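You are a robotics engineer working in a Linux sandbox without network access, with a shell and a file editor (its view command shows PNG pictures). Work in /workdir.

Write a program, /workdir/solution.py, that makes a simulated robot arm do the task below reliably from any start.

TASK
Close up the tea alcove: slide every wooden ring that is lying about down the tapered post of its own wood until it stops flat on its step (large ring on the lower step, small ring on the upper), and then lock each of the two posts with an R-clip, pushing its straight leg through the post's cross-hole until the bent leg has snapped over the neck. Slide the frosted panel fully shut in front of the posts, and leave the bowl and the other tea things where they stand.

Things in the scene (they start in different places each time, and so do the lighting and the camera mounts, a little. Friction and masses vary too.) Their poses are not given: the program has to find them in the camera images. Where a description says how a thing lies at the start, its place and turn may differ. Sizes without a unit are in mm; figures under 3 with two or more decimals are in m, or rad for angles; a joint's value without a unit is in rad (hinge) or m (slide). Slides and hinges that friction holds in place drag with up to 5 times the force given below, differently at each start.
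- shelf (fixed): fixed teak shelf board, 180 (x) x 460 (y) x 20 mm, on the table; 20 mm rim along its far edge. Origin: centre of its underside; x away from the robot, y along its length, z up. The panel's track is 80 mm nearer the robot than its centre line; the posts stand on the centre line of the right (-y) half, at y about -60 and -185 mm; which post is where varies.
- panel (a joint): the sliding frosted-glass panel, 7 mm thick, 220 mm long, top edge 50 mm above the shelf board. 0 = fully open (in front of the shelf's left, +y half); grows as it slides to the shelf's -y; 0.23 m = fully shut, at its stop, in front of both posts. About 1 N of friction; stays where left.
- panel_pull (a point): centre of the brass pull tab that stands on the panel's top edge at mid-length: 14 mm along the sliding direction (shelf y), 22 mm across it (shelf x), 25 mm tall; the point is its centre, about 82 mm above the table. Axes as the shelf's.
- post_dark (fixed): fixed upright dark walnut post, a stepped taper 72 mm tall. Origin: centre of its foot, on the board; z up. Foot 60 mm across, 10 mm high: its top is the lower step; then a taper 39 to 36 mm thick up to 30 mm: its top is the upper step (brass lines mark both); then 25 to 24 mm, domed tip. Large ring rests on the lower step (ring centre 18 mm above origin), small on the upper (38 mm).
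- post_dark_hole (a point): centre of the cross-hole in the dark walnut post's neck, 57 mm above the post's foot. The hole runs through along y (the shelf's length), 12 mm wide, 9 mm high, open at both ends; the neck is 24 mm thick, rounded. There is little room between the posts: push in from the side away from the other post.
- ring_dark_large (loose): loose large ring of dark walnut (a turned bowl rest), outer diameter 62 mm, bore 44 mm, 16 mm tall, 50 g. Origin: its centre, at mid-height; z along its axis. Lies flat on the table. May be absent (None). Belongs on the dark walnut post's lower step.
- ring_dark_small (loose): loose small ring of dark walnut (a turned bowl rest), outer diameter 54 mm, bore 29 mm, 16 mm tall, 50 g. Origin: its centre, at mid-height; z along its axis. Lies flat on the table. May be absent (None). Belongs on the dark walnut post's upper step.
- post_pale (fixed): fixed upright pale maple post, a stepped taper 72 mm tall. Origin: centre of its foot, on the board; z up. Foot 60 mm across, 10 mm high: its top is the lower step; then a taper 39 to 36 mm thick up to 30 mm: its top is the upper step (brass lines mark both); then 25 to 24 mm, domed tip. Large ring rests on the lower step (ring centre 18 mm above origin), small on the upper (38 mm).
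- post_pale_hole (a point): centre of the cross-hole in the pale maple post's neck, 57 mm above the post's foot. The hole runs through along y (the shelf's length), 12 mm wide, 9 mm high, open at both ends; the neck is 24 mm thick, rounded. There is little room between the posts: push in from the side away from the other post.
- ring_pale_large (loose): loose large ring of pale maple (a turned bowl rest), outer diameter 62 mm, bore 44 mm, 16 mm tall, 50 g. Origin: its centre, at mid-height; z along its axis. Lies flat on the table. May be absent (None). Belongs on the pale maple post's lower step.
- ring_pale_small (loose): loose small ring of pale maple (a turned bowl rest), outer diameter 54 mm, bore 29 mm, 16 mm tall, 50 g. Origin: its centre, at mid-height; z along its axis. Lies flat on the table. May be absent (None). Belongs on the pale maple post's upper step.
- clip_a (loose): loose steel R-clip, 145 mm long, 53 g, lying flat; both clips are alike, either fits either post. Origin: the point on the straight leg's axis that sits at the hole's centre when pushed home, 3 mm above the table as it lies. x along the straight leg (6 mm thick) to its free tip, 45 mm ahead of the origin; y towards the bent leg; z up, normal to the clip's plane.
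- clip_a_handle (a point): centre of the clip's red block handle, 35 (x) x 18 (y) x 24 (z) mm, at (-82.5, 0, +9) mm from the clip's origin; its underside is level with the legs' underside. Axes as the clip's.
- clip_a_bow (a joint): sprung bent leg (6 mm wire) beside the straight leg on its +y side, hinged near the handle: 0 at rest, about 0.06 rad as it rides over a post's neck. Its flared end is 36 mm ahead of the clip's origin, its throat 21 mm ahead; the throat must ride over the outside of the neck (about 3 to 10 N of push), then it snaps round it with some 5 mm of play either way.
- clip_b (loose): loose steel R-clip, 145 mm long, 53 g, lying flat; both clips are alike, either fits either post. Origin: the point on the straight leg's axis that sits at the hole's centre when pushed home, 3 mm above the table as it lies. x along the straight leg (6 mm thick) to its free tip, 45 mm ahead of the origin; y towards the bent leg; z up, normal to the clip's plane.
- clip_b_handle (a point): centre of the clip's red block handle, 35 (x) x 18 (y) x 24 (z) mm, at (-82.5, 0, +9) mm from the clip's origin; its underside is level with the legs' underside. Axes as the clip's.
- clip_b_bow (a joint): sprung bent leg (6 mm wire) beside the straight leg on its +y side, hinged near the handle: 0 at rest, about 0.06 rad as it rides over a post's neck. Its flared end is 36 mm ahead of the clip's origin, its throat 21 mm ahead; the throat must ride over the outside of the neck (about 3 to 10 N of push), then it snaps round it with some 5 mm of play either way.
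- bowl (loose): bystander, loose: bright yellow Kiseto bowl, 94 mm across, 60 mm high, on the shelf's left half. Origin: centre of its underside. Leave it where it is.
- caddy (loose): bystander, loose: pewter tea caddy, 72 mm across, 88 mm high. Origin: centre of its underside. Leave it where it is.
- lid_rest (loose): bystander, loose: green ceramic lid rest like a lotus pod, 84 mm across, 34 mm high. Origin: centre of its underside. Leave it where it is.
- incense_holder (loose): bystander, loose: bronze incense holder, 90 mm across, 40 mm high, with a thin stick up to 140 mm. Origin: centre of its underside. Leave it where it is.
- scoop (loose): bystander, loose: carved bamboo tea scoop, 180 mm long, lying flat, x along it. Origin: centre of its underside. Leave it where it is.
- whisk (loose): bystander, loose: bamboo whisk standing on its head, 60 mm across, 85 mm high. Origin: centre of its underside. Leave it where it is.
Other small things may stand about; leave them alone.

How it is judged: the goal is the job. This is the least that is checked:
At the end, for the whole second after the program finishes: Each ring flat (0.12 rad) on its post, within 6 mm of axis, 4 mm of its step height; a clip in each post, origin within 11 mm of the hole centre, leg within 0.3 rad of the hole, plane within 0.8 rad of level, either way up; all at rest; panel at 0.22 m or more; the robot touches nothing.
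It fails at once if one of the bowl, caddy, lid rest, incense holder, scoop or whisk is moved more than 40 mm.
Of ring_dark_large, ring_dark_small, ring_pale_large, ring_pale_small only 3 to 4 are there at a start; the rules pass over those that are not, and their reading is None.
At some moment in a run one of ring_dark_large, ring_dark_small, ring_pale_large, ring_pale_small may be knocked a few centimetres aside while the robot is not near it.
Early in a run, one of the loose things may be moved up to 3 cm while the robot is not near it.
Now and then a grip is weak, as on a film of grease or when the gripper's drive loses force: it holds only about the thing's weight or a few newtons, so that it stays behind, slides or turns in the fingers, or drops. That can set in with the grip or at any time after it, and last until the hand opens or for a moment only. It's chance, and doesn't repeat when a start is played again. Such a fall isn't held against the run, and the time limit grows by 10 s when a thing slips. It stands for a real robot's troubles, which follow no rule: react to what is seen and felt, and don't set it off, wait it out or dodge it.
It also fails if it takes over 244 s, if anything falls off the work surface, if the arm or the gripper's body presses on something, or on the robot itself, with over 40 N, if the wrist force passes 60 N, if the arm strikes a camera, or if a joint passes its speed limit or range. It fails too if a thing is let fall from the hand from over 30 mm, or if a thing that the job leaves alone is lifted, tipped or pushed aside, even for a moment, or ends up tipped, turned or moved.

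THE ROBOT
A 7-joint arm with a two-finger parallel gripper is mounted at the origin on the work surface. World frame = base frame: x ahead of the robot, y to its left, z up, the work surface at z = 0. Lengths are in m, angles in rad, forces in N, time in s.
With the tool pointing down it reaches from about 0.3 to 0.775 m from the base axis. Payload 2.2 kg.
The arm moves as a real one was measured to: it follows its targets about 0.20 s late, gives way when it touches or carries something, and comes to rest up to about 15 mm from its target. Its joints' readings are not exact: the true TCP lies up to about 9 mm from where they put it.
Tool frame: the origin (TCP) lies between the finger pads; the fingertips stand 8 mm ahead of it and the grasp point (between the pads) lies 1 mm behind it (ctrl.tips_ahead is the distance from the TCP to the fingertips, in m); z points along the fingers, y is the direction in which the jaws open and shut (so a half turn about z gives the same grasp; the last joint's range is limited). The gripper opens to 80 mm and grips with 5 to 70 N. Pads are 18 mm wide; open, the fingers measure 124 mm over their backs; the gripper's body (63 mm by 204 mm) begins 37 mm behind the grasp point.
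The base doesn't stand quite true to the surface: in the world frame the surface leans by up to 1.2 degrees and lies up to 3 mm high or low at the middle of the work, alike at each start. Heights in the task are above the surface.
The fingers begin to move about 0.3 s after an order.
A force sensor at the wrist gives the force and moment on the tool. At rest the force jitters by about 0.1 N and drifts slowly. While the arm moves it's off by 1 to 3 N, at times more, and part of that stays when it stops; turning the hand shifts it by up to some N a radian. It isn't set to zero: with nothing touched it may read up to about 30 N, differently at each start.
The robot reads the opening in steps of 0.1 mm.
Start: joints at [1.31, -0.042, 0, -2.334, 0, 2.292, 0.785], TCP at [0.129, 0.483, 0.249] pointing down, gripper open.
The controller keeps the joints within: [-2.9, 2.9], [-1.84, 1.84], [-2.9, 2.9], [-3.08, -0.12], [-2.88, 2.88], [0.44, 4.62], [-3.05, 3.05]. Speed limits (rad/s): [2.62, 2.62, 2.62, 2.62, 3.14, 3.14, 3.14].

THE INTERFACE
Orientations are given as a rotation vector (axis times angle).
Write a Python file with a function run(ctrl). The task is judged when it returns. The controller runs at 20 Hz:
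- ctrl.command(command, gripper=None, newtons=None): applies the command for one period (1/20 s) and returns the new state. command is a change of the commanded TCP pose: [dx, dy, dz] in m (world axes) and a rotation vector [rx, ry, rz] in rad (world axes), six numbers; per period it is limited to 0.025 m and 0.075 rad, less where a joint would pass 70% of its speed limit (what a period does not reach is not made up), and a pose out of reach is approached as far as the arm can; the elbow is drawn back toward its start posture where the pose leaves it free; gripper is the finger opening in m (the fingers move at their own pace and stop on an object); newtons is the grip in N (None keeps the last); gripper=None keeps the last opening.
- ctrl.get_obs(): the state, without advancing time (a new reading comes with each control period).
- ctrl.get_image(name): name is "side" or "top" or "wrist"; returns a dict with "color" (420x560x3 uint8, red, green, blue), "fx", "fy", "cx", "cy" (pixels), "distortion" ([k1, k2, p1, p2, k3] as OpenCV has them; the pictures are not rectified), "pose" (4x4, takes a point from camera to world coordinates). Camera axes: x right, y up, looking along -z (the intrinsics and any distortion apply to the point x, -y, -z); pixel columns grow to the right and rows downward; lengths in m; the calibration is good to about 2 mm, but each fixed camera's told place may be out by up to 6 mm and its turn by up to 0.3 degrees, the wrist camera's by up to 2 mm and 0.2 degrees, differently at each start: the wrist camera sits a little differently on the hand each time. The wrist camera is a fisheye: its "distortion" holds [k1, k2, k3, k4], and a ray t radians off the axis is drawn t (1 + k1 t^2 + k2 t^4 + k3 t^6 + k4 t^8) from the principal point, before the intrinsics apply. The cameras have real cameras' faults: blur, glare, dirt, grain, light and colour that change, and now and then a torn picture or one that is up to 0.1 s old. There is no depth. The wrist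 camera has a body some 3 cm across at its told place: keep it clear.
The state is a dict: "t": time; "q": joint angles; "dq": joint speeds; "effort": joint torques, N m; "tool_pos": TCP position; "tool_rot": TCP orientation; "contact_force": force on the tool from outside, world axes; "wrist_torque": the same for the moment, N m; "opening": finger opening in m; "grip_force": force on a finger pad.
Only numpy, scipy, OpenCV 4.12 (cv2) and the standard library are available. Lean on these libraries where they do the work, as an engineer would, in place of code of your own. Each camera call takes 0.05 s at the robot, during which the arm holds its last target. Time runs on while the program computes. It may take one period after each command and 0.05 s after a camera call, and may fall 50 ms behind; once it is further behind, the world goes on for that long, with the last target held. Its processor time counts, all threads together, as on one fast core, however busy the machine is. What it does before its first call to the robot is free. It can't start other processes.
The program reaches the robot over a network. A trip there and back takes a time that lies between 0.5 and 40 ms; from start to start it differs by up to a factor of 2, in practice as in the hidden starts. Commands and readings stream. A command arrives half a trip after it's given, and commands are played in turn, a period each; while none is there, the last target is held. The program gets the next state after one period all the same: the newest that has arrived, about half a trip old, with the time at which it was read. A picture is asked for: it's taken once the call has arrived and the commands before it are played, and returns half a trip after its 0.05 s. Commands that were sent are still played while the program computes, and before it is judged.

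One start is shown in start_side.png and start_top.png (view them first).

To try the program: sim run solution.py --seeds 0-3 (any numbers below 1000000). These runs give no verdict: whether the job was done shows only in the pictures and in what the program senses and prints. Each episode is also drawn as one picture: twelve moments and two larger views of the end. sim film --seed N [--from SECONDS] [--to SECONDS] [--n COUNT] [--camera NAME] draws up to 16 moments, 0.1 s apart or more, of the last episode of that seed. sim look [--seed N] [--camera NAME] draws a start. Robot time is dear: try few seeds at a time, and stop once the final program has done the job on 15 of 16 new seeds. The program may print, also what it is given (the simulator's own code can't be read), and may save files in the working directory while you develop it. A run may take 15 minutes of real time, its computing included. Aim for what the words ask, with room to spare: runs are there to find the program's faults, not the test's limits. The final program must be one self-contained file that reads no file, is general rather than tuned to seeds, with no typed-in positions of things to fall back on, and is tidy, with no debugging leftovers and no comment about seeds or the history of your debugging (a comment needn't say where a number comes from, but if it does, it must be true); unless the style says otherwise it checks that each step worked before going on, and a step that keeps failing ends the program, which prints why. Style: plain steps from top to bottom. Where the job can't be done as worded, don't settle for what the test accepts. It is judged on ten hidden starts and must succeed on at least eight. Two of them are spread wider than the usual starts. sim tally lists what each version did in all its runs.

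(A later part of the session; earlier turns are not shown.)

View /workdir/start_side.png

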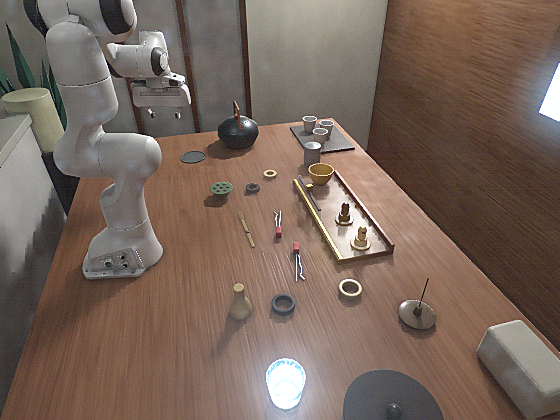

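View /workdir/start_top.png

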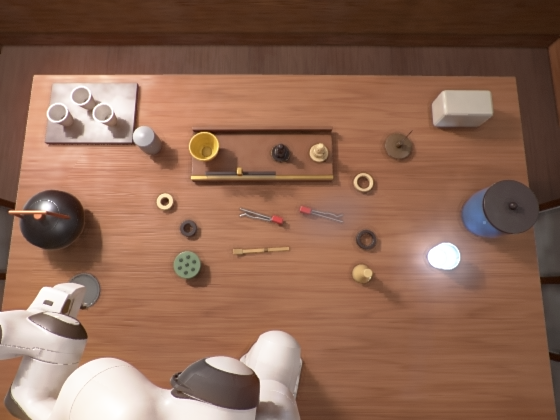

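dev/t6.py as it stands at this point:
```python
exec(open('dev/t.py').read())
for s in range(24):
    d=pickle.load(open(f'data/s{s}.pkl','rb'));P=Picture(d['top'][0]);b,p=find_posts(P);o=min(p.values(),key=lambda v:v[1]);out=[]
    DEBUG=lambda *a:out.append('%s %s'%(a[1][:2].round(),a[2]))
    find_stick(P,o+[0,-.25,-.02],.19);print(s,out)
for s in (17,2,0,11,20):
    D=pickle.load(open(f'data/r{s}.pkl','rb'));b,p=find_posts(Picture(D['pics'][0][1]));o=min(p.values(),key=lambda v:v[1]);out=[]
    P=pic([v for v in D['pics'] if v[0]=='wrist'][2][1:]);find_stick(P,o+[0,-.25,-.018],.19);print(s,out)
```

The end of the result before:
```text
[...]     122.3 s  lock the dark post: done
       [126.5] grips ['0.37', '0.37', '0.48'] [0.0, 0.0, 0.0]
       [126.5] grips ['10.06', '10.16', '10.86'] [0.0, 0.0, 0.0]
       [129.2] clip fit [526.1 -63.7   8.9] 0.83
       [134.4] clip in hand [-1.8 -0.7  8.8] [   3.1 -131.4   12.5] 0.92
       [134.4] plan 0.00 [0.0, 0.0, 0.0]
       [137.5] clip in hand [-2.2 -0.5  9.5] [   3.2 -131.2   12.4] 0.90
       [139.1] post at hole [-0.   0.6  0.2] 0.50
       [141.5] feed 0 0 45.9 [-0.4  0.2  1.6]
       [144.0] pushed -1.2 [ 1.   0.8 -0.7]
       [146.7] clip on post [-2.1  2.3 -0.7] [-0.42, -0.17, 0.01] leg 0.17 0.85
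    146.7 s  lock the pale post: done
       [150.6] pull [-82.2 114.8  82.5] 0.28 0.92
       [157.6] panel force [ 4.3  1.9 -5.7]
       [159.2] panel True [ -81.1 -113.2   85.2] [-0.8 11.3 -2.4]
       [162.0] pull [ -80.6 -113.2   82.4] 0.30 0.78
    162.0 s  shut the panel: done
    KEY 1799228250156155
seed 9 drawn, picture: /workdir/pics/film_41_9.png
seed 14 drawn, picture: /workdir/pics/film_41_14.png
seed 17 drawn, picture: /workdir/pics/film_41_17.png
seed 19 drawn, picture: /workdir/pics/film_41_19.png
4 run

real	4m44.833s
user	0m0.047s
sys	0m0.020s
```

```bash
cd /workdir; cat > dev/t7.py <<'E'
exec(open('dev/t.py').read());exec(open('dev/p_job.py').read())
L=[]
for s in (17,19,14,9,2,0,11):
    D=pickle.load(open(f'data/r{s}.pkl','rb'));S=D['show'];posts={S[0][4][0][1]:S[0][5][:3,3],S[3][4][0][1]:S[3][5][:3,3]}
    sc=Scene();sc.set_posts(posts)
    def test(P,wood,size,seated,tag):
        post=posts[wood];sc.seated=seated;seat=frame(post+RINGS[size][2]*UP,heading(sc.shelf));hid=[post+a for a,_ in post_shape(wood)]+ring_hiders(sc)
        pose,sup=fit([P],ring_shape(wood,size),seat,[.0015,.0015,.004,.03,.03,0],.004,hid);print(s,tag,wood,size,(pose[:3,3]-seat[:3,3])*1e3,'%.2f'%sup)
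    for w,k in ((sc.inner,2),(sc.outer,0)):
        P=Picture(*S[k][1:4]);test(P,w,'large',[],'ABSENT');test(P,w,'small',[],'ABSENT')
    for t,shot,hand,op,shape,pose,bore,hid in S:
        if len(shape)==1 and not bore and len(hid)>=3 and pose[2,3]-posts[shape[0][1]][2]<.028:
            w=shape[0][1];test(Picture(shot,hand,op),w,'small',[(w,'large')],'ABSENT(on large)')
    P=pic([v for v in D['pics'] if v[0]=='wrist'][-1][1:])
    for t,shot,hand,op,shape,pose,bore,hid in S:
        if len(shape)>5 and len(hid)==1:
            w=min(posts,key=lambda w:np.linalg.norm(posts[w]-pose[:3,3]));p=pose
            for i in range(2): p,sup=fit([P],CLIP,p,[.006,.002,.001,.2,.06,.06],.005,hid)
            for q in (pose,p):
                l=np.linalg.inv(sc.hole(w))@q;print('   clip',w,l[:3,3]*1e3,'leg %.2f plane %.2f'%(np.arccos(l[0,0]),np.arccos(l[2,2])),end=' | ')
            print('%.2f'%sup);L.append(overlay(P,CLIP,p,None,450,hid))
sheet(L)
E
python3 dev/t7.py
```

View /workdir/m.png

```text
17 ABSENT pale large [-0.3 -0.7 -3.6] 0.57
17 ABSENT pale small [-0.1  0.1  0. ] 0.10
17 ABSENT dark large [ 0.6  0.1 -2.4] 0.57
17 ABSENT dark small [ 0.1  0.2 -1.9] 0.18
17 ABSENT(on large) dark small [-0.2 -0.2 -1.8] 0.26
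17 ABSENT(on large) pale small [ 0.   0.3 -2.4] 0.20
   clip dark [-7.2  4.4 -2.4] leg 0.21 plane 0.52 |    clip dark [-3.9  4.3 -2. ] leg 0.21 plane 0.62 | 0.87
   clip pale [-4.   2.5 -0.5] leg 0.20 plane 0.44 |    clip pale [-4.2  2.5 -0.2] leg 0.20 plane 0.45 | 0.93
19 ABSENT pale large [ 0.1 -0.2 -1. ] 0.33
19 ABSENT pale small [-0.1 -0.1 -0.7] 0.08
19 ABSENT dark large [-0.5  0.8 -5.7] 0.51
19 ABSENT dark small [-0.1 -0.3  2.9] 0.33
19 ABSENT(on large) pale small [-0.1  0.3 -2.7] 0.20
19 ABSENT(on large) dark small [-0.1 -0.  -0.9] 0.49
   clip dark [-5.3  4.5 -1.6] leg 0.18 plane 0.53 |    clip dark [-5.8  4.3 -1.7] leg 0.14 plane 0.57 | 0.80
   clip pale [-1.1  3.3 -0.6] leg 0.18 plane 0.45 |    clip pale [-6.8  0.7 -0.9] leg 0.18 plane 0.53 | 0.87
14 ABSENT dark large [-0.5 -0.1 -1.1] 0.37
14 ABSENT dark small [ 0.1 -0.1 -0.7] 0.18
14 ABSENT pale large [ 0.3  1.  -7.2] 0.76
14 ABSENT pale small [-0.2  0.3 -2.4] 0.37
14 ABSENT(on large) dark small [ 0.1 -0.   0.7] 0.42
14 ABSENT(on large) pale small [ 0. -0.  0.] 0.03
   clip pale [-4.7  2.9 -1. ] leg 0.15 plane 0.42 |    clip pale [-4.3  2.3 -0.7] leg 0.12 plane 0.37 | 0.80
   clip dark [-3.9  4.3 -0.3] leg 0.22 plane 0.52 |    clip dark [-2.4  1.2  0.9] leg 0.19 plane 0.59 | 0.90
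9 ABSENT pale large [-0.5 -0.  -0.4] 0.26
9 ABSENT pale small [0. 0. 0.] 0.00
9 ABSENT dark large [ 0.4  1.  -7.2] 0.80
9 ABSENT dark small [-0.1 -0.1  0.9] 0.17
9 ABSENT(on large) dark small [-0.1 -0.2 -1.6] 0.14
9 ABSENT(on large) pale small [ 0.  -0.  -0.1] 0.13
   clip dark [-5.5  1.2 -2.1] leg 0.22 plane 0.56 |    clip dark [-2.7  4.4 -3. ] leg 0.12 plane 0.42 | 0.70
   clip pale [-2.1  2.3 -0.7] leg 0.17 plane 0.45 |    clip pale [-4.6  1.1 -0.8] leg 0.16 plane 0.51 | 0.81
2 ABSENT dark large [-0.4 -0.3 -2.1] 0.46
2 ABSENT dark small [-0.1 -0.2 -1.9] 0.12
2 ABSENT pale large [-0.2  1.  -6.8] 0.77
2 ABSENT pale small [ 0.   0.1 -0.9] 0.17
2 ABSENT(on large) dark small [-0.1 -0.  -0.1] 0.06
   clip pale [-3.5  4.  -1.2] leg 0.16 plane 0.48 |    clip pale [-2.4  3.3 -0.9] leg 0.10 plane 0.42 | 0.63
   clip dark [-4.1 -0.5 -1.5] leg 0.23 plane 0.52 |    clip dark [-2.8 -0.2 -1.1] leg 0.15 plane 0.56 | 0.79
0 ABSENT pale large [-0.3 -0.6 -3. ] 0.48
0 ABSENT pale small [ 0.1 -0.2 -1.3] 0.14
0 ABSENT dark large [-0.  -0.2 -0.4] 0.49
0 ABSENT dark small [ 0.2  0.1 -0.8] 0.19
0 ABSENT(on large) pale small [-0.   0.1 -0.7] 0.13
   clip dark [-4.2  4.5 -1.4] leg 0.19 plane 0.43 |    clip dark [-0.6  4.1 -0.7] leg 0.14 plane 0.40 | 0.73
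   clip pale [-4.2  1.7 -0.5] leg 0.21 plane 0.50 |    clip pale [-5.5  1.2 -0.5] leg 0.14 plane 0.55 | 0.79
11 ABSENT pale large [-0.2 -0.2 -0.9] 0.32
11 ABSENT pale small [-0.1 -0.  -0.4] 0.08
11 ABSENT dark large [ 0.5  0.7 -5.1] 0.69
11 ABSENT dark small [-0.2  0.1 -0.7] 0.17
11 ABSENT(on large) dark small [-0.4 -0.1 -2.5] 0.43
   clip dark [-4.3  4.8 -1.5] leg 0.18 plane 0.45 |    clip dark [-1.1  4.5 -0.9] leg 0.10 plane 0.37 | 0.72
   clip pale [-5.1  0.7 -1.2] leg 0.22 plane 0.50 |    clip pale [-5.1  0.8 -1.1] leg 0.15 plane 0.53 | 0.88
```

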